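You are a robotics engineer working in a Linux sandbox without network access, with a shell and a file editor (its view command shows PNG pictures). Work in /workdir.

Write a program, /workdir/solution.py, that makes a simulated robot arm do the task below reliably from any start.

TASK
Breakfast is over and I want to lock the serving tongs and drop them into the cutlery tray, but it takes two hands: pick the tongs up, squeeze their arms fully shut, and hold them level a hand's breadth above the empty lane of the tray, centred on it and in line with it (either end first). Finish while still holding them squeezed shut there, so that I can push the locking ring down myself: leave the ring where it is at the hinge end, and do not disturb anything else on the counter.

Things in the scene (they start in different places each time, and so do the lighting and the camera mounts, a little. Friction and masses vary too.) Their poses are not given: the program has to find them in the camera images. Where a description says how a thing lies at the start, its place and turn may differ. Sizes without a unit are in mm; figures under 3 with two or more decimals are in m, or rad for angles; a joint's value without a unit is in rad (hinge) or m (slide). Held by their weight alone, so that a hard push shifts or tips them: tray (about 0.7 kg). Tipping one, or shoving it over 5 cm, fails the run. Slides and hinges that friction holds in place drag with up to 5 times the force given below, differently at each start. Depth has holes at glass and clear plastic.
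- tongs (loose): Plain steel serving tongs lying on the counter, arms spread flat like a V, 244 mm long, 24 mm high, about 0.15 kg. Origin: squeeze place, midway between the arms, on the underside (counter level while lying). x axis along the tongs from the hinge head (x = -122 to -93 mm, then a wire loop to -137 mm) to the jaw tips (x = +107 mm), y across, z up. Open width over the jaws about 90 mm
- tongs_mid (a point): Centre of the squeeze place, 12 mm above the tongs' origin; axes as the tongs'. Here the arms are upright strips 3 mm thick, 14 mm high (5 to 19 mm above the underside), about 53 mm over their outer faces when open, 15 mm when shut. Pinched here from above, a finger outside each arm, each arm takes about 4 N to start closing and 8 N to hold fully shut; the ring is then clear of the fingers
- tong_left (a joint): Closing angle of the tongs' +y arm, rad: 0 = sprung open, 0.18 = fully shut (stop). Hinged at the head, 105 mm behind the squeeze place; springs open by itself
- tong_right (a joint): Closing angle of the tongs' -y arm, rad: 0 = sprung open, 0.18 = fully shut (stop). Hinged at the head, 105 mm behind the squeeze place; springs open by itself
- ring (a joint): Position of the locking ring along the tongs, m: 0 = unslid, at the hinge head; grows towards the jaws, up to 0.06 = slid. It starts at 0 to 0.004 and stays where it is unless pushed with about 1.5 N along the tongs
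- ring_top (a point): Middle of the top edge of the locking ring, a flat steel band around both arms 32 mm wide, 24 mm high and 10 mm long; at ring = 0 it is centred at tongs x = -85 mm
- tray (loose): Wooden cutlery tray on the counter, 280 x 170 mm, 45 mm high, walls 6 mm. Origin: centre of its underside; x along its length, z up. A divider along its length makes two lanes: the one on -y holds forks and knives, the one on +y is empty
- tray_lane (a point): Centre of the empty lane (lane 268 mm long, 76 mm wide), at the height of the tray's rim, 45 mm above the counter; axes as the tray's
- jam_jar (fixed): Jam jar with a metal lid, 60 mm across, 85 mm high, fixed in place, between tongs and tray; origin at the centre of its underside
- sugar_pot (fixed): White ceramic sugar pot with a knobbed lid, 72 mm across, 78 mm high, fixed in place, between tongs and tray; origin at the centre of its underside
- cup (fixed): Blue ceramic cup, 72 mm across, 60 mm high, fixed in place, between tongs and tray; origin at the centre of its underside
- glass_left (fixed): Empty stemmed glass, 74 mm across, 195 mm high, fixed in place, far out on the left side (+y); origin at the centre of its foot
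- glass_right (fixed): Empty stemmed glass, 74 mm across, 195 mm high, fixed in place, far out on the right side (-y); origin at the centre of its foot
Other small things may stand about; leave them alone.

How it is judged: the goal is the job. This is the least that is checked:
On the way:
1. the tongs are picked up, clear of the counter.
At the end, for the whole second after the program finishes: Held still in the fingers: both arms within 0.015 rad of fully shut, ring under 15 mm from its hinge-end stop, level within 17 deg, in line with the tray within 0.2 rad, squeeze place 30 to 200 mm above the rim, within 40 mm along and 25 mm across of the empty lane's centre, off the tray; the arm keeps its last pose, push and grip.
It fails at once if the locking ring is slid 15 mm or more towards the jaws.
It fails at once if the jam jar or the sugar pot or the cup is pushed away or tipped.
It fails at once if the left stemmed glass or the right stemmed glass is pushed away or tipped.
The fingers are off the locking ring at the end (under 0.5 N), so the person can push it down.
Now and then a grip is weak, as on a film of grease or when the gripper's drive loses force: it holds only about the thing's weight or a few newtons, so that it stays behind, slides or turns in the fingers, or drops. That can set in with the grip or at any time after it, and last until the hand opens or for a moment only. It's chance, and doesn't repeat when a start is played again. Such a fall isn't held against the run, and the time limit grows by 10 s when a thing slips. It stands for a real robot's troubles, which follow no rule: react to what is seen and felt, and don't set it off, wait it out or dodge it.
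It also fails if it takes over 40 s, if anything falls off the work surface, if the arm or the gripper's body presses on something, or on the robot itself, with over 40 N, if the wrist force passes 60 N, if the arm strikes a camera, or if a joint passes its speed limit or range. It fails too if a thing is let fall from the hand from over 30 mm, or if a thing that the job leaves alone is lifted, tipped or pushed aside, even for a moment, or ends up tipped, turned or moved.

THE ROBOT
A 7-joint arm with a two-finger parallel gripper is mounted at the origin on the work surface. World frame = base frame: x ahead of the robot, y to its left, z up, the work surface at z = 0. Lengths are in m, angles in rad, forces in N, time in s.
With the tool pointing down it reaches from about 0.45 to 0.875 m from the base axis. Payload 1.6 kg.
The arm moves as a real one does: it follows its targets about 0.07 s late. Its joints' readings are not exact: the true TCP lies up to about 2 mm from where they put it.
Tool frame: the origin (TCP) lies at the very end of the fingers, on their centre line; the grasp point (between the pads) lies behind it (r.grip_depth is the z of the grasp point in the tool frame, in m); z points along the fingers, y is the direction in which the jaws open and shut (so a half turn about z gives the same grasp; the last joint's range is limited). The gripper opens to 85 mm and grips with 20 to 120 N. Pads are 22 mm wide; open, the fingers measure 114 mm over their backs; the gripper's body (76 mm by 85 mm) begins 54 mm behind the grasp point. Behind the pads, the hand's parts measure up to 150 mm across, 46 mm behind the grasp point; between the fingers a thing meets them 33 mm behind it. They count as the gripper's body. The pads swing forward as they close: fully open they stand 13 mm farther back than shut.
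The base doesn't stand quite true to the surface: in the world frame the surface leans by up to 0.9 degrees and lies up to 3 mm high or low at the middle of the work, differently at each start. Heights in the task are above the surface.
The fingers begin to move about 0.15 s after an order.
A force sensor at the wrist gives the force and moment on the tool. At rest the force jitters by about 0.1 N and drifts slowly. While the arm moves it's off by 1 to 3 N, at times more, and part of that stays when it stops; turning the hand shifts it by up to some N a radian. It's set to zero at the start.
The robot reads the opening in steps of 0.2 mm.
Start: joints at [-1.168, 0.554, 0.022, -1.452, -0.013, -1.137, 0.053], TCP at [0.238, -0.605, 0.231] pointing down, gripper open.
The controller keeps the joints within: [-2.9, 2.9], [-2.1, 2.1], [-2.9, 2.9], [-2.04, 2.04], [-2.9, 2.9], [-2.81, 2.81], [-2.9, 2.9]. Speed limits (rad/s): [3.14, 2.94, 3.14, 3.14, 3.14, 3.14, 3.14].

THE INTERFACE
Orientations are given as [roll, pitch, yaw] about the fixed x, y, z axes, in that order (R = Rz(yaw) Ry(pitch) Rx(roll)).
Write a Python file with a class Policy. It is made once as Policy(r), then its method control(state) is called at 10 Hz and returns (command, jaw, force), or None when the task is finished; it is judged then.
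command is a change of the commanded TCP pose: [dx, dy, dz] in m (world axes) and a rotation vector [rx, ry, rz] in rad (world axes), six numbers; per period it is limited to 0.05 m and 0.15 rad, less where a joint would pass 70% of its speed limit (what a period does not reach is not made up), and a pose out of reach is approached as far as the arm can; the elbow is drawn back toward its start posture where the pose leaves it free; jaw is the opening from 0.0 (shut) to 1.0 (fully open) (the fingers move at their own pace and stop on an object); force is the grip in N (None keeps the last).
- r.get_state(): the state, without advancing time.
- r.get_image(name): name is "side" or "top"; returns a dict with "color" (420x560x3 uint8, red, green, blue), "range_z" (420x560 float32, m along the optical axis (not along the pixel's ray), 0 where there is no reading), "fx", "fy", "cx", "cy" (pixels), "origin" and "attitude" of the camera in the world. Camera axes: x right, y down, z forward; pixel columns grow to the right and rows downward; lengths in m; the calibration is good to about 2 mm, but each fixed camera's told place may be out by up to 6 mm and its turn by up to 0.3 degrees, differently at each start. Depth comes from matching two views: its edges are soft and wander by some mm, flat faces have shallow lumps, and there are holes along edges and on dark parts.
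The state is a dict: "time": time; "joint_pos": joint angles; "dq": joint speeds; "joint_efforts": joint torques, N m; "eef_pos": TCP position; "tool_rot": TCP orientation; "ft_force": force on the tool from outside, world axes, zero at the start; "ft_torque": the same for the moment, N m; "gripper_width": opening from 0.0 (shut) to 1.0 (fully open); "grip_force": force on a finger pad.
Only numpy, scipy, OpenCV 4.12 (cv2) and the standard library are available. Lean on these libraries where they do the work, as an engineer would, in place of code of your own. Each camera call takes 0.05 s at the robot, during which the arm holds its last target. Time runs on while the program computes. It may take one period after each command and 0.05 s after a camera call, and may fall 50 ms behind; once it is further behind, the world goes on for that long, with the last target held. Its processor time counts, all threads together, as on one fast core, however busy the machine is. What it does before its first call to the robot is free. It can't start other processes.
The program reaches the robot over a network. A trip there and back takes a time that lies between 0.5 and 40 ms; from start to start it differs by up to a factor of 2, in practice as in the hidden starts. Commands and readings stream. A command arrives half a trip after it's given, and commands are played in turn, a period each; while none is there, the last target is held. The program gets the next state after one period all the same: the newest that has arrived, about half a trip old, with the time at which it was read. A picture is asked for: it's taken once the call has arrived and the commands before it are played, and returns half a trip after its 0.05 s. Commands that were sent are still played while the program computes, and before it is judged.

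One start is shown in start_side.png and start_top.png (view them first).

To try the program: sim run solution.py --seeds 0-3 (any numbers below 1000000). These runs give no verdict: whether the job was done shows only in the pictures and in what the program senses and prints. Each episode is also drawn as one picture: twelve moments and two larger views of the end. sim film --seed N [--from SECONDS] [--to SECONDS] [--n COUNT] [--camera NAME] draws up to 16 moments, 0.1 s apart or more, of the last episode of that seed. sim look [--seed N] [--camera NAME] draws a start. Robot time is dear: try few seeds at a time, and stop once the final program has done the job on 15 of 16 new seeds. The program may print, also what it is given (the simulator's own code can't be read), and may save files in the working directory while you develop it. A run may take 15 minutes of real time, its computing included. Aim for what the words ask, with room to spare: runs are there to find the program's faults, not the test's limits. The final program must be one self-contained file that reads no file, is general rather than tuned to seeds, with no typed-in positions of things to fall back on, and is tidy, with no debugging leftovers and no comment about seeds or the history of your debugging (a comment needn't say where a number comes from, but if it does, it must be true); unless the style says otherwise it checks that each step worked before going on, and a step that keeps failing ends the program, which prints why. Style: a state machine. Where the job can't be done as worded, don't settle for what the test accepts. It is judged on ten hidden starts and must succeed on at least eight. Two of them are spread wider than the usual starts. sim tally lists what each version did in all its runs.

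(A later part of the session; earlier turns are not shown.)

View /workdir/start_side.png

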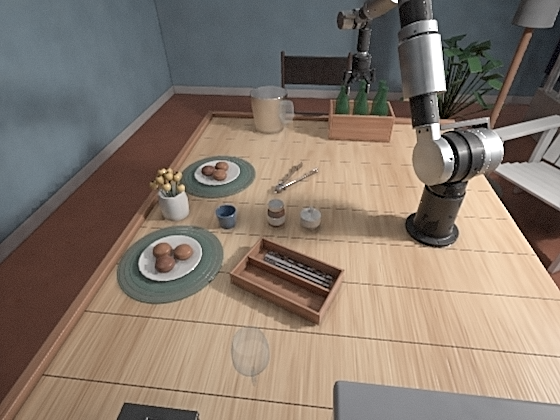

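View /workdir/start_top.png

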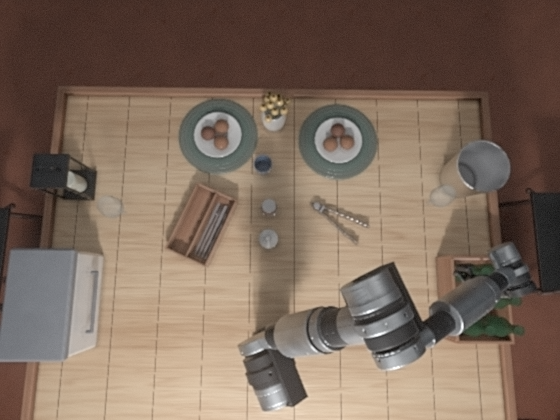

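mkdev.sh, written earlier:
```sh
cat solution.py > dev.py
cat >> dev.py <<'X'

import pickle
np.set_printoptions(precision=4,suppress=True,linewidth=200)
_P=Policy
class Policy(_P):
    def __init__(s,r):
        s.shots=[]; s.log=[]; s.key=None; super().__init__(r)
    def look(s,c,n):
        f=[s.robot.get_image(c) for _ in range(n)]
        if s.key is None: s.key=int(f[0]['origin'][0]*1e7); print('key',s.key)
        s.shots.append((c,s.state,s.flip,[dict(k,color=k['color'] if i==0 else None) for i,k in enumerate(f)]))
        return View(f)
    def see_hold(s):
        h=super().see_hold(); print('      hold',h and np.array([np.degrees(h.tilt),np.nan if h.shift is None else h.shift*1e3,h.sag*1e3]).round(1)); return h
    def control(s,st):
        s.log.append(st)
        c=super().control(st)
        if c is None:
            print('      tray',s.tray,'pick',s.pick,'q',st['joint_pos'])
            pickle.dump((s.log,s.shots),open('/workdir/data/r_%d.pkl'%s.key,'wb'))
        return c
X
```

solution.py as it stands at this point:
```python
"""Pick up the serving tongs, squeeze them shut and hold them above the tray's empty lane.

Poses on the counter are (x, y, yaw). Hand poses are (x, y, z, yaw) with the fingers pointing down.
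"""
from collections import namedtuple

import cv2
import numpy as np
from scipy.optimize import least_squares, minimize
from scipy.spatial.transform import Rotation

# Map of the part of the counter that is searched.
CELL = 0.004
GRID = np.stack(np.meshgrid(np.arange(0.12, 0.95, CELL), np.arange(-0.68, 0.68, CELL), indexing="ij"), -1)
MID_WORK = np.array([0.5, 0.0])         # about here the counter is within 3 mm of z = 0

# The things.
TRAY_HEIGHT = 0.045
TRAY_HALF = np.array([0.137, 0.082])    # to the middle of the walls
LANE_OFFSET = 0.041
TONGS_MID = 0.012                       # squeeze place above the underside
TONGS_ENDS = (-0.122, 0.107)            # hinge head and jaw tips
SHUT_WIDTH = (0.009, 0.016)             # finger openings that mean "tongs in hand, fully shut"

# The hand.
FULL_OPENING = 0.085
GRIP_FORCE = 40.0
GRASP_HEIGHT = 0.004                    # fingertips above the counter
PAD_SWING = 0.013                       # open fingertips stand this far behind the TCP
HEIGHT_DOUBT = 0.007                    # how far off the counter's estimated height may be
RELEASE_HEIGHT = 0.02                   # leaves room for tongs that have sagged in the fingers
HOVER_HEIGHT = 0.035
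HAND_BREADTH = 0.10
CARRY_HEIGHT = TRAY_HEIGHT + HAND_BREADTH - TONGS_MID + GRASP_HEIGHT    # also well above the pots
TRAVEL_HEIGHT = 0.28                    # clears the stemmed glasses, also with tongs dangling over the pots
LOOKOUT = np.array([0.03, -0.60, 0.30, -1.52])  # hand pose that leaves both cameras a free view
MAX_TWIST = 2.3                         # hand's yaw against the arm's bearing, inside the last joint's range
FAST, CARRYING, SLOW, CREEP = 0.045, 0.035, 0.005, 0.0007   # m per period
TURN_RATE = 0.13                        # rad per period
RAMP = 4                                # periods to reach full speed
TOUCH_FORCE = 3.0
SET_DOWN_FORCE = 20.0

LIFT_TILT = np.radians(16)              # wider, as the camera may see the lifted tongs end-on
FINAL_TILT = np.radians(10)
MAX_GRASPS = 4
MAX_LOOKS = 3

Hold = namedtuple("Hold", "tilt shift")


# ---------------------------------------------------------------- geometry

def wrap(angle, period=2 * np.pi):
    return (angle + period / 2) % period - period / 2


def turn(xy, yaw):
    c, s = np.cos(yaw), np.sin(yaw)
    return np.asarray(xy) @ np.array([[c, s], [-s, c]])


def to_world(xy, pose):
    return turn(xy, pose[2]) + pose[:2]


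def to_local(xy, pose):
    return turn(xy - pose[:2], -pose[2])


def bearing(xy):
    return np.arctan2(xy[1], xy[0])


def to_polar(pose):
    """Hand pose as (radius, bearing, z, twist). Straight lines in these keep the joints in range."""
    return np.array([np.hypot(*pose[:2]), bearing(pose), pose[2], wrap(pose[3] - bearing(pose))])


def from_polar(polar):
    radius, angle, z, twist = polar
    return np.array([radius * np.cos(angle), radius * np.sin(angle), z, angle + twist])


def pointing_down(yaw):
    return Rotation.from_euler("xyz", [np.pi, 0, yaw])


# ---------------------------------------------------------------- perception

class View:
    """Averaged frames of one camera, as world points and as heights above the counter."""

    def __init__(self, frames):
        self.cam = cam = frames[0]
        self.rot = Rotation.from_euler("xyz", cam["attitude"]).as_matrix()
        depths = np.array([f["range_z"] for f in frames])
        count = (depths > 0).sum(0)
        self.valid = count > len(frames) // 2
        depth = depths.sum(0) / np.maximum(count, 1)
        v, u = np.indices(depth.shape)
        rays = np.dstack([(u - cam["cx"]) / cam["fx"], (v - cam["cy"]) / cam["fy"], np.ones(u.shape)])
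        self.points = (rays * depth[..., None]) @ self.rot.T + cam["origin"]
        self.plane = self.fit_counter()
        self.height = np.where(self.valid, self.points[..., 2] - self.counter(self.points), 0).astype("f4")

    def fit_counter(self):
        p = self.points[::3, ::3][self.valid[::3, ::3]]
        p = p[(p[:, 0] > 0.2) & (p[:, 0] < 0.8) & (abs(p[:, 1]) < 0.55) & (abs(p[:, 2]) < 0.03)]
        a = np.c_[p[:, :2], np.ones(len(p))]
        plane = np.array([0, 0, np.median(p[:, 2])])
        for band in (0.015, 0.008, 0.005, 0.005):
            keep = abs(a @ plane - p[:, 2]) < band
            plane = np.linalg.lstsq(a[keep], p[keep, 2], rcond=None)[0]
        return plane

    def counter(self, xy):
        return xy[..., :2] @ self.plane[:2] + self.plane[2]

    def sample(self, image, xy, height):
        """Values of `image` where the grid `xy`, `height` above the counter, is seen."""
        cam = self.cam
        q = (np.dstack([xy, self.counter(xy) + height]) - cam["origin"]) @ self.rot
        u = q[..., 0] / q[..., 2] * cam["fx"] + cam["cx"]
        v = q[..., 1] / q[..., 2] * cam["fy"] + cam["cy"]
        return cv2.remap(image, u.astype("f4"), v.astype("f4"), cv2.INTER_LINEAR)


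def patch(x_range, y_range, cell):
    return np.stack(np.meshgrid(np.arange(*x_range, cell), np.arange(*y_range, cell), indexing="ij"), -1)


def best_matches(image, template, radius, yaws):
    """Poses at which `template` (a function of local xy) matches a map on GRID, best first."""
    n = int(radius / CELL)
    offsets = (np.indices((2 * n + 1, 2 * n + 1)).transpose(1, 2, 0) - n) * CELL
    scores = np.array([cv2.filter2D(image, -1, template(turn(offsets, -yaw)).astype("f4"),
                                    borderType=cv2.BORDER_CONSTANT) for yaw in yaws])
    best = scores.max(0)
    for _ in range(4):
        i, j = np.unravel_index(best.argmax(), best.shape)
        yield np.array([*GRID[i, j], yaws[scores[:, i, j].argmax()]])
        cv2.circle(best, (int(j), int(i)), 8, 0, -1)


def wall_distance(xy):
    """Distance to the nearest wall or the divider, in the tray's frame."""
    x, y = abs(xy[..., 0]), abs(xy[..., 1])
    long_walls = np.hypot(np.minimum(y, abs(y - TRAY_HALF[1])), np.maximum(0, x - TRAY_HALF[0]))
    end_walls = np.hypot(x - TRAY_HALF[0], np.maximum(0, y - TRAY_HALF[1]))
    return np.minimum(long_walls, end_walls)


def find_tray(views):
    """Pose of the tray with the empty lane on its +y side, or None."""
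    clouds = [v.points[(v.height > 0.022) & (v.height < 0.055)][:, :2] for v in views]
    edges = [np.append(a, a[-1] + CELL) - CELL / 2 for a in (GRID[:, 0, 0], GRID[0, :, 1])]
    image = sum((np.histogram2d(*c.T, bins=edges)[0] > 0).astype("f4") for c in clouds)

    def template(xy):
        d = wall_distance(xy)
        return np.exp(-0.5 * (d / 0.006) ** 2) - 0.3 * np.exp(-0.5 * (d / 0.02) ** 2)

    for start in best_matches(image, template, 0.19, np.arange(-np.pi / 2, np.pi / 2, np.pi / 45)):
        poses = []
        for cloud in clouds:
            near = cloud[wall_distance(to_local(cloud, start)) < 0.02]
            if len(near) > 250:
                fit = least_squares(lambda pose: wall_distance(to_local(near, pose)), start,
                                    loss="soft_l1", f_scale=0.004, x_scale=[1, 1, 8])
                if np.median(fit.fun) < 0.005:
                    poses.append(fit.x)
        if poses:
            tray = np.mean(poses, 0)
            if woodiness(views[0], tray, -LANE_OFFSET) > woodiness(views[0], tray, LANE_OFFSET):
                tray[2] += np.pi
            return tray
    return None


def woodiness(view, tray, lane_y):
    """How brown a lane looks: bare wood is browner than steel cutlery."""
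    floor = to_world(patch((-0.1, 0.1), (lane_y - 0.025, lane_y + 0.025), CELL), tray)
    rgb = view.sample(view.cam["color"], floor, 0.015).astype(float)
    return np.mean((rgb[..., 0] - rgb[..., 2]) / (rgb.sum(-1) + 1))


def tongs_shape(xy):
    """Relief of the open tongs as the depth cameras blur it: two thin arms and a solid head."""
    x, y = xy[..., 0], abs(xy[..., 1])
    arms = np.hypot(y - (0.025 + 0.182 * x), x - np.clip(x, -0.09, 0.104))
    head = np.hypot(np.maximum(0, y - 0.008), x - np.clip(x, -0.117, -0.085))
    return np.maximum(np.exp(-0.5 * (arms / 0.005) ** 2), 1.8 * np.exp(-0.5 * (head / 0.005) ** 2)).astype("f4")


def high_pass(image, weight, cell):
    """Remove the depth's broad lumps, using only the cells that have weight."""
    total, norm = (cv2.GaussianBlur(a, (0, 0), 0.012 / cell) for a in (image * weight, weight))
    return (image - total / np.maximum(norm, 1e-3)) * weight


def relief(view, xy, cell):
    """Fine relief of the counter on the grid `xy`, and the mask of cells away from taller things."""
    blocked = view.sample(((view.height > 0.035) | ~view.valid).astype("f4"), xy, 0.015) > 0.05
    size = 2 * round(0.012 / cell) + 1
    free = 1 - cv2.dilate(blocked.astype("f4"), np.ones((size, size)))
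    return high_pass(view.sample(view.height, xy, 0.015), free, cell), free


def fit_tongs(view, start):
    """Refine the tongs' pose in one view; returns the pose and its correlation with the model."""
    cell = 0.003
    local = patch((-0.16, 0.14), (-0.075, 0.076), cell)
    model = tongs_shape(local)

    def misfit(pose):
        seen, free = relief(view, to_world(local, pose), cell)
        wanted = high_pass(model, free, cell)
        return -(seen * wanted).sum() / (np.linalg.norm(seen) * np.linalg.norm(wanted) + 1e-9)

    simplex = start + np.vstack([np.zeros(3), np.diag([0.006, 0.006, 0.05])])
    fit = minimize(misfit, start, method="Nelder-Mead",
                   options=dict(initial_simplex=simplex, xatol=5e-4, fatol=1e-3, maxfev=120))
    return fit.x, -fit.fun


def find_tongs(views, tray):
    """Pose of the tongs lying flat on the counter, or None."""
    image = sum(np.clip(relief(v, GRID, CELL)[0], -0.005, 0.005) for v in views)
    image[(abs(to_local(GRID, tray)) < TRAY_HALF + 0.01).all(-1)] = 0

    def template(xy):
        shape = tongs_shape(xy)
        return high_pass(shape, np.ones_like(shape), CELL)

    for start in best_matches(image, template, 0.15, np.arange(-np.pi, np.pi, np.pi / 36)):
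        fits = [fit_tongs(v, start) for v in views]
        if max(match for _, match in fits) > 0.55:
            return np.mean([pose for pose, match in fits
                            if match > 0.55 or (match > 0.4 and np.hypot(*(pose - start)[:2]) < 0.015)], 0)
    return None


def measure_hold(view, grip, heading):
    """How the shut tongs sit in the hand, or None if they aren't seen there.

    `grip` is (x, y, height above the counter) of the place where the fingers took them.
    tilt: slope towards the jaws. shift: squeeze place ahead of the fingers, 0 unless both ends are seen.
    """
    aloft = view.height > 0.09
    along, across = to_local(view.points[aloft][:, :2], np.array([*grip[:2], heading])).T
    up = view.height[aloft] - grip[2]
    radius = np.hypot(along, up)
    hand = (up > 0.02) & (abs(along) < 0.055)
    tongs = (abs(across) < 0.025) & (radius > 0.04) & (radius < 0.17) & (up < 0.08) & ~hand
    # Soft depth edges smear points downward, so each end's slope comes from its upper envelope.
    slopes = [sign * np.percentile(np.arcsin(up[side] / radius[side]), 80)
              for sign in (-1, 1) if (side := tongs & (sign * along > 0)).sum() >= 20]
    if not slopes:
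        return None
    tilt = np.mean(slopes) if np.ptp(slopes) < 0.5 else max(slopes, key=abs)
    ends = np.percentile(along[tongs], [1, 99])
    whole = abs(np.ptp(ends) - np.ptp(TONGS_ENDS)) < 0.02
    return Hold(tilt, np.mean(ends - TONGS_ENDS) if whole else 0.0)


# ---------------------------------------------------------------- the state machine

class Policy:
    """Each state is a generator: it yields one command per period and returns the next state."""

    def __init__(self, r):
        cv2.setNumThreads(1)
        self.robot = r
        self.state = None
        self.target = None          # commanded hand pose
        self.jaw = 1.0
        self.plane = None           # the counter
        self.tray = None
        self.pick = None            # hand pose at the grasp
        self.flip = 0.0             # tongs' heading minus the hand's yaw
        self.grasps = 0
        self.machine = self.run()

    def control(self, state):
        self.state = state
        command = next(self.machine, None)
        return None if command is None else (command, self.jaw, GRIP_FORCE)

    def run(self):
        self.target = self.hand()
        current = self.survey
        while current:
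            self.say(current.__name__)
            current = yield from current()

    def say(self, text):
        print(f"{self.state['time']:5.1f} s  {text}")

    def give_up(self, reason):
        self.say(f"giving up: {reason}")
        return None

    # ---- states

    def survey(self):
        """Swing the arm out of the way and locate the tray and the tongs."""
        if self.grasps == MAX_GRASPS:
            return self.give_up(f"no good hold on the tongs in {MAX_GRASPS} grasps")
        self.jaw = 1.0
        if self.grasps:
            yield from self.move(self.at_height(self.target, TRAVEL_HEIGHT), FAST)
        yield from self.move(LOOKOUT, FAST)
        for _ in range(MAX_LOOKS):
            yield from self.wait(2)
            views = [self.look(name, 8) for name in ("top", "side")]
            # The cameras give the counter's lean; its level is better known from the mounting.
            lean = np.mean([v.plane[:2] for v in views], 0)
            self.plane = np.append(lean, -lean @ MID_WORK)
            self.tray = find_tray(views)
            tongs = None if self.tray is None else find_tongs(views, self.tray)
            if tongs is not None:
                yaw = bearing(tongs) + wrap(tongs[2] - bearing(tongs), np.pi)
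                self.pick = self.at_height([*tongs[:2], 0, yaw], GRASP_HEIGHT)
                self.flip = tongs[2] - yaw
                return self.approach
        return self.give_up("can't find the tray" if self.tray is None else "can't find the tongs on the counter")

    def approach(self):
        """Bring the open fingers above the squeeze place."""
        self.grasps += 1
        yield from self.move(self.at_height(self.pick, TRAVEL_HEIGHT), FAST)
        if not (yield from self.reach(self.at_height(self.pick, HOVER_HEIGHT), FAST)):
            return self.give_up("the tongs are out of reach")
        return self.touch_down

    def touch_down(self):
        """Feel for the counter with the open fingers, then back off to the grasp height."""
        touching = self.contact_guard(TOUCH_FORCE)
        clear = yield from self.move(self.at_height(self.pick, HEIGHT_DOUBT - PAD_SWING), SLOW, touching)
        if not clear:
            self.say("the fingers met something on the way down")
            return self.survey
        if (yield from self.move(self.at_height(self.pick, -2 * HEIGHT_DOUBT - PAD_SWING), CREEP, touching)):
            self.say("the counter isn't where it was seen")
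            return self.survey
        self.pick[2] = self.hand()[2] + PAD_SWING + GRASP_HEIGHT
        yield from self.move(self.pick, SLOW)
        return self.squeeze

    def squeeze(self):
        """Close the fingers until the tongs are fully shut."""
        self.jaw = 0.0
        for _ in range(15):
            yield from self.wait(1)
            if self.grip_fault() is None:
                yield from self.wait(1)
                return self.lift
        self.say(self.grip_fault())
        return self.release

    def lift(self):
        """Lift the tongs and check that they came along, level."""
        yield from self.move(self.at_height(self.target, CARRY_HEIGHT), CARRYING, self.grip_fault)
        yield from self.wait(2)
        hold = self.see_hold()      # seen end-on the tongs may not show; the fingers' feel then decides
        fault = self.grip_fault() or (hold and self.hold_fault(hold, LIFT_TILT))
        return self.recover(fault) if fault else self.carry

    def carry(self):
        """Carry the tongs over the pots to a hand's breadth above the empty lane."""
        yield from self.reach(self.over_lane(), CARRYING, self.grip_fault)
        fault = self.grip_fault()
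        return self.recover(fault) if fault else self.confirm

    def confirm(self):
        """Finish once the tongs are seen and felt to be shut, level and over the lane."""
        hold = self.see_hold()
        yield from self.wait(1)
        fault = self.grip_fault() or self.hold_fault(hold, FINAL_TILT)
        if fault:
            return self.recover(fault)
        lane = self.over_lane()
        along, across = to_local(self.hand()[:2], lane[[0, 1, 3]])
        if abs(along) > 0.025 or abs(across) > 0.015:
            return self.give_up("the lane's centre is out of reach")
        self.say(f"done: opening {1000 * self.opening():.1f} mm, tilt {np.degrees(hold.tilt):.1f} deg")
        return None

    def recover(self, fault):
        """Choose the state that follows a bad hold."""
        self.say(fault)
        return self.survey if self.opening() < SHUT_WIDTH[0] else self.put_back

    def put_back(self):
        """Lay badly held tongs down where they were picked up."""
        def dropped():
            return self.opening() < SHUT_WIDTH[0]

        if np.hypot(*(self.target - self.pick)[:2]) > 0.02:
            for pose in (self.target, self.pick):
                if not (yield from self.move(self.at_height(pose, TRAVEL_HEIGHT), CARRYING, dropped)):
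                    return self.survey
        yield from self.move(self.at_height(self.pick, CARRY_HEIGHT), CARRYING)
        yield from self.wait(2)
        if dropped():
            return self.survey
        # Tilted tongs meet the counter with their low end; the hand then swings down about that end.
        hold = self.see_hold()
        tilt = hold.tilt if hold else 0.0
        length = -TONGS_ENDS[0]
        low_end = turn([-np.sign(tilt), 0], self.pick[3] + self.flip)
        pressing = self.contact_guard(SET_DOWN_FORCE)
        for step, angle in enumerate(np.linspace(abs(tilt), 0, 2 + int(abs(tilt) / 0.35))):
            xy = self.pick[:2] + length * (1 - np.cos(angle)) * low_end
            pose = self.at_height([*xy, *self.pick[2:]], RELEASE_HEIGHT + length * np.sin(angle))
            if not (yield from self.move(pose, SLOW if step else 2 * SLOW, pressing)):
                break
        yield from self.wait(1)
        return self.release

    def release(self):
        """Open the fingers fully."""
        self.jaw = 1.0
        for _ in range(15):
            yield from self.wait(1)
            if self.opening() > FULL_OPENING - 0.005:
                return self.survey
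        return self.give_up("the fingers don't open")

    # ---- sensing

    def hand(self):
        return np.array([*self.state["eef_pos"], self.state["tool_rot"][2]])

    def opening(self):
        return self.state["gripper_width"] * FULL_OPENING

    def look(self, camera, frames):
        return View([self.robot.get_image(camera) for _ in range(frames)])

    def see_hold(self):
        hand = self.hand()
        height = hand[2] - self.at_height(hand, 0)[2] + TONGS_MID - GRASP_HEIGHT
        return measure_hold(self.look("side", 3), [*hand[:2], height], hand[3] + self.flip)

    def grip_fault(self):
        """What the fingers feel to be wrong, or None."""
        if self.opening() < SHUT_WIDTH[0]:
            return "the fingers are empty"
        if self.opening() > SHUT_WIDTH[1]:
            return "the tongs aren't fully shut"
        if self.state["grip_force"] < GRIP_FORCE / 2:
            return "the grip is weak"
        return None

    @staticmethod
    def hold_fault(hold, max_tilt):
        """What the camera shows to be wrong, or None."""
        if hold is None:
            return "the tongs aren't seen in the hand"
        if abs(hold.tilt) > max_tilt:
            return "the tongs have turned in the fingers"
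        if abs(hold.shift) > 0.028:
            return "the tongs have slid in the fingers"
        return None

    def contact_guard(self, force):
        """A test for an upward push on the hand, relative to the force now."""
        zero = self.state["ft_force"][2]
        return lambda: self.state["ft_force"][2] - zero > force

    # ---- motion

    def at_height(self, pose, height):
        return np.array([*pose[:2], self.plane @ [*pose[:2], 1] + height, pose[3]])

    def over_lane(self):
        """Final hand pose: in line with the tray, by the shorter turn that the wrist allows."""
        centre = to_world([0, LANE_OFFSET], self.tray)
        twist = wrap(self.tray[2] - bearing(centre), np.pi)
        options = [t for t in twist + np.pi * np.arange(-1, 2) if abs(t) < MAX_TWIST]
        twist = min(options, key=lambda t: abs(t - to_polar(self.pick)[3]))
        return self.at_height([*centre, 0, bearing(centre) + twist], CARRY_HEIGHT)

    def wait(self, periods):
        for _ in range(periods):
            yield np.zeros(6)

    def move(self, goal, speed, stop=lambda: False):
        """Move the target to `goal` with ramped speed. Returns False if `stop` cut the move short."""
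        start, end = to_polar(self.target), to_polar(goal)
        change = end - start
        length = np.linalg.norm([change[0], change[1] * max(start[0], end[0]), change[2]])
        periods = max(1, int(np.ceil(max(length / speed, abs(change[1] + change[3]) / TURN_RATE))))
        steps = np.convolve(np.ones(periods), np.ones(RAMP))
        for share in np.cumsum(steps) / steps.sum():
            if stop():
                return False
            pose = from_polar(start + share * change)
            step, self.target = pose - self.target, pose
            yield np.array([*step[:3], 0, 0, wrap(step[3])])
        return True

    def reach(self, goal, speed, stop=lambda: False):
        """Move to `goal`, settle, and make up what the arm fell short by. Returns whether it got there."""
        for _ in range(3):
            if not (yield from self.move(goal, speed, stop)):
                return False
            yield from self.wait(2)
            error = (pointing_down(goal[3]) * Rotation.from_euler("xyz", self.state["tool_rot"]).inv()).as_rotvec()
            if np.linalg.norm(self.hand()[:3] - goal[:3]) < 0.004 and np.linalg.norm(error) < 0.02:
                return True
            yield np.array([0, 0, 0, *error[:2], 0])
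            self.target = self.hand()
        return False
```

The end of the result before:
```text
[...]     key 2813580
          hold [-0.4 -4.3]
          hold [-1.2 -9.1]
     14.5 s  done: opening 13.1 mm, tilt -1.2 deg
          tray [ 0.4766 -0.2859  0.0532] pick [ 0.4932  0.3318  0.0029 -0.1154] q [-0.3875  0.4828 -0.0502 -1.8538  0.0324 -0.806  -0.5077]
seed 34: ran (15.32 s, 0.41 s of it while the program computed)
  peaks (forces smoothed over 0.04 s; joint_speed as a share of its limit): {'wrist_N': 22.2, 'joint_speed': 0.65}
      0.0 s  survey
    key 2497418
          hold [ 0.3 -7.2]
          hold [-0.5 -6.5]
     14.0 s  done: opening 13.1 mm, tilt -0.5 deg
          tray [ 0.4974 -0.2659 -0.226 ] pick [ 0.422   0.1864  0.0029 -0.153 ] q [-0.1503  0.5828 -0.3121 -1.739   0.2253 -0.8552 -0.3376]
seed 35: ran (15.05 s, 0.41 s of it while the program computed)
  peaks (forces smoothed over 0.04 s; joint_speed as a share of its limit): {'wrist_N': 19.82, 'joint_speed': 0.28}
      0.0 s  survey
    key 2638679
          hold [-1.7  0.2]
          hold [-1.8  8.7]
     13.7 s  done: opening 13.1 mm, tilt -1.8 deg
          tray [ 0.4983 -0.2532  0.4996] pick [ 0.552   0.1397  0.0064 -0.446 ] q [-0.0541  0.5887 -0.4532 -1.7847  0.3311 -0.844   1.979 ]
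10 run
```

```bash
cd /workdir; python3 - <<'E'
import pickle,numpy as np
np.set_printoptions(precision=3,suppress=True,linewidth=200)
log,_=pickle.load(open('data/r_2497418.pkl','rb'))
for s in log[35:125:2]: print(round(s['time'],1),s['eef_pos'],s['tool_rot'],s['joint_pos'],abs(s['dq']).max().round(2),s['ft_force'][2].round(1))
E
cp solution.py ex.py; cat >> ex.py <<'E'
np.set_printoptions(precision=3,suppress=True,linewidth=200)
_P=Policy
class Policy(_P):
    def survey(s):
        yield from s.move(np.array([.5,-.2,.3,0]),FAST)
        for r,z in((.46,.14),(.44,.14),(.42,.14),(.40,.14),(.40,.18),(.40,.22)):
            g=from_polar([r,-.1,z,0.1])
            ok=yield from s.reach(g,CARRYING)
            print(r,z,ok,to_polar(s.hand()),s.state['tool_rot'],s.state['joint_pos'])
E
sim run ex.py --seeds 8
```

```text
4.8 [0.488 0.02  0.284] [ 3.141  0.    -0.416] [-0.169  0.179  0.316 -1.868 -0.062 -1.104  0.587] 0.58 0.4
5.0 [0.47  0.087 0.283] [ 3.14  -0.001 -0.314] [-0.052  0.158  0.344 -1.899 -0.062 -1.095  0.631] 0.58 -1.5
5.2 [0.444 0.149 0.282] [ 3.14  -0.001 -0.215] [ 0.063  0.137  0.369 -1.928 -0.058 -1.086  0.671] 0.52 -0.7
5.5 [0.424 0.183 0.281] [ 3.14  -0.001 -0.155] [ 0.144  0.127  0.37  -1.941 -0.054 -1.082  0.692] 0.29 0.6
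5.7 [0.422 0.188 0.267] [-3.138 -0.005 -0.153] [ 0.187  0.143  0.334 -1.961 -0.055 -1.039  0.698] 0.47 2.0
5.8 [0.423 0.188 0.21 ] [-3.135 -0.005 -0.15 ] [ 0.27   0.222  0.245 -2.022 -0.066 -0.897  0.7  ] 1.12 1.9
6.0 [0.422 0.185 0.128] [-3.137  0.001 -0.157] [ 0.548  0.403 -0.098 -2.036  0.066 -0.703  0.564] 1.51 0.3
6.2 [0.42  0.185 0.058] [ 3.134  0.005 -0.152] [ 0.669  0.574 -0.252 -2.036  0.248 -0.569  0.396] 0.62 0.3
6.5 [0.42  0.185 0.033] [ 3.136  0.005 -0.153] [ 0.678  0.63  -0.27  -2.036  0.316 -0.522  0.333] 0.06 -1.3
6.7 [0.422 0.187 0.036] [-3.14  -0.001 -0.152] [ 0.678  0.623 -0.27  -2.036  0.319 -0.52   0.33 ] 0.03 0.1
6.8 [0.422 0.187 0.033] [-3.139 -0.002 -0.153] [ 0.678  0.631 -0.271 -2.036  0.33  -0.513  0.32 ] 0.09 0.5
7.0 [0.422 0.186 0.023] [-3.141 -0.    -0.153] [ 0.678  0.652 -0.273 -2.035  0.351 -0.497  0.301] 0.11 -0.1
7.2 [0.422 0.187 0.013] [ 3.141  0.    -0.152] [ 0.678  0.673 -0.273 -2.035  0.372 -0.481  0.281] 0.1 -0.1
7.5 [0.422 0.186 0.005] [ 3.141 -0.001 -0.154] [ 0.675  0.691 -0.273 -2.035  0.392 -0.464  0.263] 0.1 -0.4
7.7 [ 0.422  0.186 -0.003] [ 3.141  0.    -0.153] [ 0.672  0.707 -0.269 -2.035  0.407 -0.451  0.249] 0.05 0.1
7.8 [ 0.422  0.186 -0.006] [ 3.141  0.    -0.153] [ 0.671  0.712 -0.267 -2.035  0.412 -0.445  0.244] 0.01 -0.2
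8.1 [ 0.422  0.186 -0.006] [-3.141 -0.001 -0.153] [ 0.67   0.712 -0.267 -2.035  0.413 -0.444  0.243] 0.01 -0.1
8.2 [ 0.422  0.186 -0.007] [-3.141 -0.    -0.153] [ 0.67   0.715 -0.266 -2.035  0.415 -0.442  0.241] 0.01 -0.3
8.4 [ 0.422  0.186 -0.009] [-3.142 -0.    -0.153] [ 0.669  0.718 -0.265 -2.035  0.418 -0.439  0.238] 0.01 0.1
8.7 [ 0.422  0.186 -0.01 ] [-3.142 -0.    -0.153] [ 0.668  0.721 -0.264 -2.035  0.42  -0.437  0.236] 0.01 -0.2
8.8 [ 0.422  0.186 -0.012] [-3.142 -0.    -0.153] [ 0.668  0.723 -0.264 -2.035  0.423 -0.434  0.234] 0.01 -0.1
9.1 [ 0.422  0.186 -0.013] [-3.142 -0.    -0.153] [ 0.667  0.726 -0.263 -2.035  0.425 -0.432  0.232] 0.02 0.0
9.2 [ 0.422  0.186 -0.014] [-3.141 -0.    -0.153] [ 0.666  0.729 -0.262 -2.035  0.427 -0.429  0.229] 0.01 13.3
9.4 [ 0.422  0.187 -0.014] [-3.141  0.    -0.154] [ 0.666  0.728 -0.262 -2.035  0.428 -0.43   0.229] 0.03 -0.4
9.7 [ 0.421  0.186 -0.008] [ 3.141  0.002 -0.155] [ 0.672  0.718 -0.27  -2.035  0.423 -0.444  0.235] 0.1 0.8
9.8 [0.422 0.186 0.   ] [-3.141 -0.001 -0.154] [ 0.68   0.703 -0.281 -2.032  0.416 -0.46   0.241] 0.05 0.0
10.1 [0.422 0.187 0.003] [-3.141 -0.    -0.153] [ 0.684  0.699 -0.284 -2.032  0.414 -0.466  0.243] 0.0 -0.2
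10.2 [0.422 0.186 0.003] [-3.141 -0.    -0.153] [ 0.684  0.699 -0.284 -2.032  0.414 -0.466  0.243] 0.01 0.7
10.4 [0.422 0.186 0.003] [-3.141 -0.    -0.153] [ 0.684  0.698 -0.285 -2.031  0.413 -0.467  0.243] 0.0 14.1
10.7 [0.423 0.186 0.004] [-3.141 -0.    -0.153] [ 0.684  0.697 -0.285 -2.03   0.413 -0.468  0.243] 0.0 11.3
10.8 [0.422 0.186 0.005] [ 3.141  0.001 -0.153] [ 0.686  0.696 -0.287 -2.03   0.411 -0.472  0.245] 0.15 -2.6
11.1 [0.421 0.185 0.033] [ 3.138  0.005 -0.154] [ 0.715  0.648 -0.324 -2.021  0.384 -0.538  0.271] 0.52 -2.5
11.2 [0.422 0.186 0.094] [ 3.141  0.    -0.153] [ 0.771  0.549 -0.393 -1.988  0.328 -0.667  0.323] 0.59 1.1
11.4 [0.423 0.187 0.133] [-3.138 -0.003 -0.152] [ 0.804  0.486 -0.429 -1.959  0.291 -0.751  0.358] 0.22 -0.7
11.7 [0.422 0.187 0.138] [-3.141 -0.001 -0.153] [ 0.808  0.481 -0.434 -1.954  0.285 -0.765  0.364] 0.03 -1.6
12.0 [0.428 0.178 0.137] [ 3.141  0.    -0.152] [ 0.785  0.485 -0.433 -1.948  0.285 -0.768  0.341] 0.3 -1.4
12.2 [0.451 0.144 0.137] [ 3.14  -0.    -0.158] [ 0.694  0.498 -0.429 -1.925  0.285 -0.778  0.264] 0.62 -0.5
12.4 [0.478 0.091 0.137] [ 3.139 -0.    -0.172] [ 0.563  0.518 -0.425 -1.892  0.287 -0.792  0.156] 0.65 -1.4
12.6 [0.499 0.034 0.137] [ 3.139  0.    -0.183] [ 0.433  0.536 -0.418 -1.86   0.288 -0.806  0.048] 0.66 -1.2
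12.8 [ 0.513 -0.025  0.137] [ 3.141  0.    -0.195] [ 0.3    0.552 -0.408 -1.828  0.288 -0.82  -0.057] 0.67 -0.6
13.0 [ 0.519 -0.089  0.137] [ 3.141  0.    -0.205] [ 0.164  0.567 -0.393 -1.796  0.281 -0.834 -0.158] 0.68 1.4
13.2 [ 0.518 -0.154  0.137] [ 3.141  0.    -0.216] [ 0.026  0.581 -0.374 -1.765  0.27  -0.846 -0.256] 0.69 -2.1
13.4 [ 0.51  -0.208  0.136] [ 3.14   0.001 -0.228] [-0.091  0.59  -0.353 -1.742  0.255 -0.856 -0.329] 0.42 -1.1
13.6 [ 0.505 -0.228  0.136] [ 3.141  0.002 -0.23 ] [-0.142  0.591 -0.331 -1.735  0.24  -0.858 -0.349] 0.1 -1.9
14.0 [ 0.507 -0.225  0.137] [ 3.141  0.    -0.225] [-0.15   0.583 -0.312 -1.739  0.225 -0.855 -0.338] 0.06 -2.1
seed 8: ran (7.31 s)
  peaks (forces smoothed over 0.04 s; joint_speed as a share of its limit): {'wrist_N': 2.2, 'joint_speed': 0.37}
  printed:
      0.0 s  survey
    0.46 0.14 True [ 0.459 -0.099  0.14   0.102] [3.141 0.004 0.003] [ 0.013  0.375 -0.064 -2.036  0.034 -0.735 -0.074]
    0.44 0.14 True [ 0.44  -0.102  0.141  0.101] [ 3.142 -0.001 -0.001] [ 0.185  0.393 -0.279 -2.036  0.159 -0.731 -0.191]
    0.42 0.14 True [ 0.421 -0.101  0.141  0.102] [ 3.141 -0.001  0.001] [ 0.364  0.438 -0.502 -2.036  0.307 -0.738 -0.328]
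    0.4 0.14 True [ 0.401 -0.101  0.141  0.102] [ 3.14  -0.     0.001] [ 0.541  0.515 -0.742 -2.036  0.495 -0.773 -0.502]
    0.4 0.18 True [ 0.4   -0.1    0.181  0.101] [-3.14  -0.002  0.   ] [ 0.605  0.457 -0.808 -1.996  0.435 -0.865 -0.441]
    0.4 0.22 True [ 0.4   -0.101  0.222  0.101] [-3.141 -0.002  0.001] [ 0.665  0.406 -0.864 -1.947  0.378 -0.956 -0.382]
seed 8 drawn, picture: /workdir/pics/film_43_8.png
1 run
```

```bash
cd /workdir; python3 - <<'E'
s=open('solution.py').read()
def rep(a,b):
    global s
    assert a in s,a
    s=s.replace(a,b)
rep("TOUCH_FORCE = 3.0","TOUCH_FORCE = 4.5")
rep('''        twist = min(options, key=lambda t: abs(t - to_polar(self.pick)[3]))
''','''        twist = min(options, key=lambda t: abs(bearing(centre) + t - self.pick[3]))
''')
open('solution.py','w').write(s)
E
cat > mkinj.sh <<'X'
sh mkdev.sh; cp dev.py inj.py; cat >> inj.py <<'E'
_Q=Policy
class Policy(_Q):
    n=0
    def lift(s):
        s.n+=1
        if s.n==1:
            mode=s.key%3
            yield from s.move(s.at_height(s.target,[.05,.09,CARRY_HEIGHT][mode]),CARRYING)
            yield from s.wait(3)
            s.jaw=0.56
            yield from s.wait([7,7,14][mode])
            print('loose',mode,s.opening(),s.state['grip_force'])
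            s.jaw=0; yield from s.wait(7)
        return (yield from super().lift())
E
X
sh mkinj.sh; sim run inj.py --seeds 26-30
```

```text
seed 26: ran (32.53 s, 0.82 s of it while the program computed)
  peaks (forces smoothed over 0.04 s; joint_speed as a share of its limit): {'wrist_N': 17.45, 'joint_speed': 0.3}
  printed:
      0.0 s  survey
    key 2740062
      1.1 s  approach
      5.2 s  touch_down
      8.5 s  squeeze
      9.3 s  lift
    loose 0 0.04753829039812646 4.414157719002105
          hold [18.4 -4.1]
     12.3 s  the tongs have turned in the fingers
     12.3 s  put_back
          hold [16.4 -2.2]
     15.6 s  release
     16.2 s  survey
     18.9 s  approach
     23.0 s  touch_down
     26.2 s  squeeze
     27.0 s  lift
          hold [-2.3  0. ]
     27.9 s  carry
     30.9 s  confirm
          hold [0.6 2.4]
     31.2 s  done: opening 13.1 mm, tilt 0.6 deg
          tray [ 0.4087  0.3732 -0.6036] pick [ 0.4667 -0.308   0.0041 -1.8274] q [ 0.6614  0.5346  0.1965 -1.7528 -0.1308 -0.8671  1.5203]
seed 27: stopped at 26.98 s: the arm or the gripper's body pressed on something with over 40 N (gripper body on tong_left_c0) (26.98 s, 0.8 s of it while the program computed)
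  peaks (forces smoothed over 0.04 s; joint_speed as a share of its limit): {'wrist_N': 21.02, 'joint_speed': 0.27}
  printed:
      0.0 s  survey
    key 2304746
      1.1 s  approach
      6.7 s  touch_down
      9.4 s  squeeze
     10.2 s  lift
    loose 2 0.04753829039812646 0.0
          hold None
     13.5 s  the fingers are empty
     13.5 s  survey
     17.7 s  approach
     23.6 s  touch_down
     26.3 s  squeeze
seed 28: ran (32.46 s, 0.81 s of it while the program computed)
  peaks (forces smoothed over 0.04 s; joint_speed as a share of its limit): {'wrist_N': 19.21, 'joint_speed': 0.31}
  printed:
      0.0 s  survey
    key 2532786
      1.1 s  approach
      5.5 s  touch_down
      8.2 s  squeeze
      9.0 s  lift
    loose 0 0.04753829039812646 4.479333687631879
          hold [20.8  0. ]
     12.0 s  the tongs have turned in the fingers
     12.0 s  put_back
          hold [20.2 -0.5]
     15.7 s  release
     16.4 s  survey
     19.4 s  approach
     23.8 s  touch_down
     26.5 s  squeeze
     27.3 s  lift
          hold [-1.1  7.8]
     28.2 s  carry
     30.9 s  confirm
          hold [-1.4 -5. ]
     31.1 s  done: opening 13.1 mm, tilt -1.4 deg
          tray [0.3581 0.286  0.5433] pick [ 0.5614 -0.2172  0.008  -0.713 ] q [ 0.8561  0.3835 -0.0451 -2.0315  0.0256 -0.728   0.2516]
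seed 29: ran (28.39 s, 0.81 s of it while the program computed)
  peaks (forces smoothed over 0.04 s; joint_speed as a share of its limit): {'wrist_N': 20.94, 'joint_speed': 0.35}
  printed:
      0.0 s  survey
    key 2688716
      1.1 s  approach
      5.4 s  touch_down
      8.4 s  squeeze
      9.2 s  lift
    loose 2 0.04753829039812646 0.0
          hold None
     12.5 s  the fingers are empty
     12.5 s  survey
     15.4 s  approach
     20.0 s  touch_down
     23.1 s  squeeze
     23.9 s  lift
          hold [-2.3  0. ]
     24.8 s  carry
     26.8 s  confirm
          hold [-1.  -6.8]
     27.1 s  done: opening 13.1 mm, tilt -1.0 deg
          tray [ 0.475   0.2042 -0.1438] pick [ 0.4432 -0.1486  0.0074 -1.3164] q [ 0.5221  0.487  -0.0022 -1.8536  0.0009 -0.8011  0.6636]
seed 30: ran (31.62 s, 0.8 s of it while the program computed)
  peaks (forces smoothed over 0.04 s; joint_speed as a share of its limit): {'wrist_N': 21.67, 'joint_speed': 0.38}
  printed:
      0.0 s  survey
    key 2315609
      1.1 s  approach
      6.4 s  touch_down
      9.6 s  squeeze
     10.4 s  lift
    loose 2 0.04753829039812646 0.0
          hold None
     13.7 s  the fingers are empty
     13.7 s  survey
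     17.7 s  approach
     23.1 s  touch_down
     26.2 s  squeeze
     27.1 s  lift
          hold [-0.7  2.1]
     27.9 s  carry
     30.0 s  confirm
          hold [-1.6  8.1]
     30.3 s  done: opening 13.1 mm, tilt -1.6 deg
          tray [ 0.5073 -0.2571 -0.313 ] pick [ 0.5012  0.221   0.0023 -0.0223] q [-0.2661  0.5404 -0.1139 -1.7578  0.0783 -0.848  -0.103 ]
seed 26 drawn, picture: /workdir/pics/film_48_26.png
seed 27 drawn, picture: /workdir/pics/film_48_27.png
seed 28 drawn, picture: /workdir/pics/film_48_28.png
seed 29 drawn, picture: /workdir/pics/film_48_29.png
seed 30 drawn, picture: /workdir/pics/film_48_30.png
5 run
```

View /workdir/pics/film_48_27.png

```bash
cd /workdir; sim film --seed 27 --from 23 --to 27 --n 4 --camera side
```

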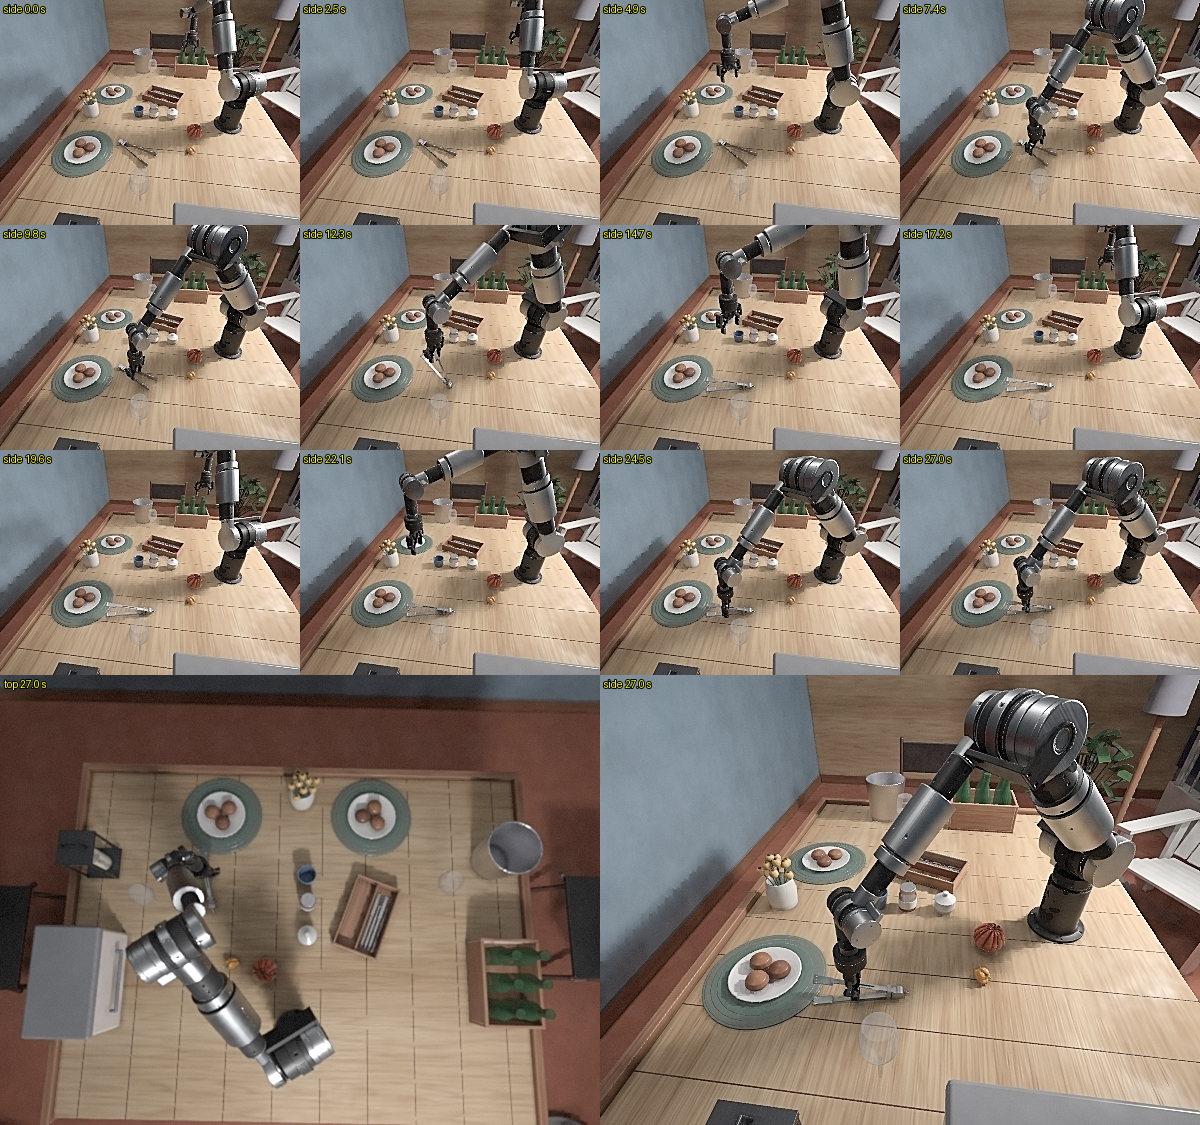

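```text
picture: /workdir/pics/part_1_27.png
```

```bash
cd /workdir; cat > an4.py <<'E'
import solution as S
from solution import *
import pickle,glob,os
for f in sorted(glob.glob('data/r_*.pkl')+glob.glob('old/r_*.pkl'),key=os.path.getmtime):
    log,sh=pickle.load(open(f,'rb'))
    for i,s in enumerate(sh):
        if s[0]!='top': continue
        views=[View(s[3]),View(sh[i+1][3])]; tray=find_tray(views)
        image = sum(np.clip(relief(v, GRID, CELL)[0], -0.005, 0.005) for v in views)
        image[(abs(to_local(GRID, tray)) < TRAY_HALF + 0.01).all(-1)] = 0
        def template(xy):
            shape = tongs_shape(xy); return high_pass(shape, np.ones_like(shape), CELL)
        o=[]
        for st in best_matches(image, template, 0.15, np.arange(-np.pi, np.pi, np.pi / 36)):
            a,b=[fit_tongs(v,st) for v in views]
            o.append('%.2f %.2f'%(a[1],b[1]))
            if len(o)==1: d=to_local(b[0][:2],a[0])*1e3; e=b[0][2]-a[0][2]; p0=st
            else: o[-1]+=' (%3d)'%(np.hypot(*(st-p0)[:2])*1e3)
        print(f[-11:],o,d.round(0),round(e,2))
E
python3 an4.py
```

```text
2516863.pkl ['0.72 0.66', '0.48 0.42 ( 46)', '0.39 0.44 ( 44)', '0.20 0.33 (427)'] [12. 12.] -0.01
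2734689.pkl ['0.73 0.78', '0.44 0.44 ( 49)', '0.73 0.78 ( 32)', '0.39 0.46 ( 32)'] [5. 5.] -0.01
2858405.pkl ['0.67 0.78', '0.43 0.46 ( 46)', '0.37 0.46 ( 43)', '0.32 0.33 ( 32)'] [4. 7.] 0.02
2547225.pkl ['0.69 0.82', '0.40 0.55 ( 45)', '0.26 0.39 ( 64)', '0.28 0.44 ( 61)'] [8. 3.] -0.03
2810724.pkl ['0.70 0.75', '0.38 0.46 ( 44)', '0.43 0.41 ( 41)', '0.34 0.48 (204)'] [1. 9.] 0.0
2320775.pkl ['0.66 0.72', '0.38 0.52 ( 43)', '0.42 0.43 (204)', '0.42 0.43 ( 40)'] [-14. -13.] -0.03
2388596.pkl ['0.67 0.77', '0.40 0.49 ( 48)', '0.67 0.77 ( 32)', '0.31 0.40 ( 52)'] [1. 2.] 0.01
2591650.pkl ['0.65 0.55', '0.37 0.39 ( 33)', '0.34 0.44 ( 57)', '0.32 0.45 ( 48)'] [-10.   3.] 0.03
2591650.pkl ['0.65 0.59', '0.33 0.45 ( 46)', '0.36 0.38 ( 34)', '0.39 0.29 ( 46)'] [-8.  3.] 0.05
2372329.pkl ['0.65 0.76', '0.29 0.42 ( 52)', '0.65 0.76 ( 32)', '0.30 0.45 ( 32)'] [-6. -1.] -0.04
2372329.pkl ['0.65 0.77', '0.65 0.77 ( 32)', '0.30 0.43 ( 48)', '0.30 0.42 ( 49)'] [-7. -0.] -0.04
2669246.pkl ['0.69 0.53', '0.42 0.28 ( 46)', '0.41 0.45 ( 42)', '0.31 0.40 ( 35)'] [ 3. -3.] -0.03
2359374.pkl ['0.72 0.77', '0.46 0.46 ( 46)', '0.34 0.49 ( 32)', '0.35 0.45 ( 48)'] [-3. -1.] -0.05
2481194.pkl ['0.72 0.58', '0.37 0.40 ( 48)', '0.33 0.39 ( 33)', '0.29 0.25 ( 60)'] [-14.  -4.] 0.04
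2547778.pkl ['0.68 0.82', '0.37 0.53 ( 48)', '0.40 0.37 ( 48)', '0.35 0.44 ( 37)'] [-6.  1.] 0.01
2529220.pkl ['0.67 0.74', '0.41 0.50 ( 48)', '0.32 0.47 ( 32)', '0.33 0.43 ( 59)'] [-9. -8.] -0.01
2853222.pkl ['0.71 0.73', '0.35 0.54 ( 48)', '0.71 0.73 ( 32)', '0.31 0.40 ( 65)'] [-12.  -7.] -0.03
2471733.pkl ['0.73 0.78', '0.38 0.37 ( 48)', '0.28 0.37 ( 40)', '0.37 0.38 ( 44)'] [ 1. -3.] -0.01
2486817.pkl ['0.64 0.80', '0.41 0.43 ( 48)', '0.40 0.44 ( 49)', '0.69 0.80 ( 32)'] [-5.  4.] 0.01
2304746.pkl ['0.70 0.84', '0.44 0.48 ( 45)', '0.70 0.84 ( 32)', '0.34 0.53 ( 45)'] [ 9. -4.] 0.03
2233180.pkl ['0.59 0.58', '0.36 0.37 ( 48)', '0.59 0.58 ( 32)', '0.35 0.36 ( 32)'] [-19.  -1.] 0.04
2813580.pkl ['0.75 0.82', '0.40 0.52 ( 46)', '0.36 0.42 ( 49)', '0.36 0.44 ( 36)'] [-4. -1.] -0.0
2493485.pkl ['0.69 0.76', '0.38 0.37 ( 37)', '0.39 0.33 ( 48)', '0.29 0.32 ( 79)'] [6. 5.] 0.0
2497418.pkl ['0.67 0.70', '0.40 0.51 ( 48)', '0.39 0.40 ( 83)', '0.42 0.37 ( 46)'] [ 1. -3.] -0.01
2638679.pkl ['0.65 0.78', '0.36 0.46 ( 34)', '0.25 0.44 ( 48)', '0.42 0.38 ( 52)'] [-4.  2.] 0.0
2688716.pkl ['0.69 0.73', '0.42 0.47 ( 44)', '0.41 0.43 ( 44)', '0.45 0.38 (437)'] [-2.  3.] -0.03
2688716.pkl ['0.57 0.83', '0.27 0.44 ( 48)', '0.38 0.50 ( 46)', '0.41 0.40 (361)'] [ 1. -0.] -0.04
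2532786.pkl ['0.62 0.68', '0.38 0.53 ( 46)', '0.35 0.38 ( 34)', '0.24 0.53 ( 55)'] [ 3. -1.] -0.01
2532786.pkl ['0.63 0.70', '0.38 0.50 ( 46)', '0.34 0.41 ( 34)', '0.63 0.70 ( 33)'] [ 6. -2.] -0.01
2740062.pkl ['0.72 0.77', '0.42 0.49 ( 48)', '0.43 0.38 ( 48)', '0.72 0.77 ( 34)'] [-9.  6.] 0.0
2740062.pkl ['0.71 0.81', '0.44 0.48 ( 48)', '0.37 0.46 ( 35)', '0.25 0.36 ( 62)'] [-9.  5.] 0.0
2315609.pkl ['0.70 0.82', '0.44 0.56 ( 48)', '0.39 0.43 ( 44)', '0.32 0.48 ( 34)'] [-5. -6.] 0.0
2315609.pkl ['0.67 0.75', '0.41 0.53 ( 45)', '0.30 0.38 ( 50)', '0.67 0.76 ( 32)'] [5. 3.] 0.02
```

```bash
cd /workdir; python3 - <<'E'
s=open('solution.py').read()
def rep(a,b):
    global s
    assert a in s,a
    s=s.replace(a,b)
a=s.index("        fits = [fit_tongs(v, start)"); b=s.index("    return None\n\n\ndef measure_hold")
s=s[:a]+'''        # Only the top view tells a flat V from one standing on edge; the side view halves the mounting errors.
        (top, top_match), (side, side_match) = (fit_tongs(v, start) for v in views)
        if top_match > 0.52:
            agree = side_match > 0.45 and np.hypot(*(top - side)[:2]) < 0.03
            return (top + side) / 2 if agree else top
'''+s[b:]
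rep("FAST, CARRYING, SLOW, CREEP = 0.045, 0.035, 0.005, 0.0007   # m per period","FAST, CARRYING, LOWERING, SLOW, CREEP = 0.045, 0.035, 0.006, 0.002, 0.0007   # m per period")
rep("SLOW if step else 2 * SLOW","LOWERING if step else 2 * LOWERING")
rep("HOVER_HEIGHT = 0.035","HOVER_HEIGHT = 0.018                    # open fingertips just above the tongs\nSIDESTEP = 0.012")
rep("yield from self.move(self.pick, SLOW)","yield from self.move(self.pick, LOWERING)")
rep('''        clear = yield from self.move(self.at_height(self.pick, HEIGHT_DOUBT - PAD_SWING), SLOW, touching)
        if not clear:
            self.say("the fingers met something on the way down")
            return self.survey
''','''        torque = self.state["ft_torque"]
        if not (yield from self.move(self.at_height(self.pick, HEIGHT_DOUBT - PAD_SWING), SLOW, touching)):
            self.say("a finger landed on the tongs")
            finger = np.sign(turn((self.state["ft_torque"] - torque)[:2], -self.pick[3])[0])
            self.pick[:2] += turn([0, finger * SIDESTEP], self.pick[3])
            return self.sidestep
''')
rep('''    def squeeze(self):''','''    def sidestep(self):
        """Rise off the tongs and move over to the corrected aim."""
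        if self.grasps == MAX_GRASPS:
            return self.give_up("the fingers keep landing on something")
        self.grasps += 1
        for pose in (self.target, self.pick):
            yield from self.move(self.at_height(pose, HOVER_HEIGHT), CARRYING)
        yield from self.wait(2)
        return self.touch_down

    def squeeze(self):''')
rep("can't find the tongs on the counter","can't find the tongs lying flat on the counter")
open('solution.py','w').write(s)
E
sh mkdev.sh; cp dev.py inj.py; cat >> inj.py <<'E'
_Q=Policy
class Policy(_Q):
    def approach(s):
        s.pick[:2]+=turn([0,.019*(1 if s.key%2 else -1)],s.pick[3])
        return (yield from super().approach())
E
sim run inj.py --seeds 33-35 | grep -v drawn
```

```text
seed 33: ran (17.75 s, 0.42 s of it while the program computed)
  peaks (forces smoothed over 0.04 s; joint_speed as a share of its limit): {'wrist_N': 20.5, 'joint_speed': 0.3}
  printed:
      0.0 s  survey
    key 2813580
      1.1 s  approach
      6.7 s  touch_down
      7.6 s  a finger landed on the tongs
      7.6 s  sidestep
      8.6 s  touch_down
     12.0 s  squeeze
     12.8 s  lift
          hold [ 0.3 -4.9]
     13.7 s  carry
     16.2 s  confirm
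          hold [-1.2 -8.4]
     16.4 s  done: opening 13.3 mm, tilt -1.2 deg
          tray [ 0.4766 -0.2859  0.0532] pick [ 0.4924  0.3248  0.0029 -0.1154] q [-0.3808  0.4847 -0.0596 -1.8517  0.0383 -0.8066 -0.513 ]
seed 34: ran (17.9 s, 0.38 s of it while the program computed)
  peaks (forces smoothed over 0.04 s; joint_speed as a share of its limit): {'wrist_N': 23.87, 'joint_speed': 0.71}
  printed:
      0.0 s  survey
    key 2497418
      1.1 s  approach
      7.1 s  touch_down
      8.0 s  a finger landed on the tongs
      8.0 s  sidestep
      9.0 s  touch_down
     12.5 s  squeeze
     13.3 s  lift
          hold [ 0.2 -3.2]
     14.2 s  carry
     16.3 s  confirm
          hold [ 0.2 -3.7]
     16.6 s  done: opening 13.3 mm, tilt 0.2 deg
          tray [ 0.4974 -0.2659 -0.226 ] pick [ 0.421   0.1795  0.0028 -0.153 ] q [-0.1078  0.606  -0.3813 -1.725   0.2857 -0.8638 -0.3883]
seed 35: ran (16.72 s, 0.38 s of it while the program computed)
  peaks (forces smoothed over 0.04 s; joint_speed as a share of its limit): {'wrist_N': 19.79, 'joint_speed': 0.4}
  printed:
      0.0 s  survey
    key 2638679
      1.1 s  approach
      6.2 s  touch_down
      7.2 s  a finger landed on the tongs
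      7.2 s  sidestep
      8.2 s  touch_down
     11.6 s  squeeze
     12.3 s  lift
          hold [-1.1 -1.6]
     13.2 s  carry
     15.1 s  confirm
          hold [-1.5 -9.9]
     15.4 s  done: opening 13.1 mm, tilt -1.5 deg
          tray [ 0.4983 -0.2532  0.4996] pick [ 0.555   0.146   0.0065 -0.446 ] q [-0.4326  0.4509  0.0774 -1.9059 -0.0477 -0.7876 -0.8295]
3 run
```

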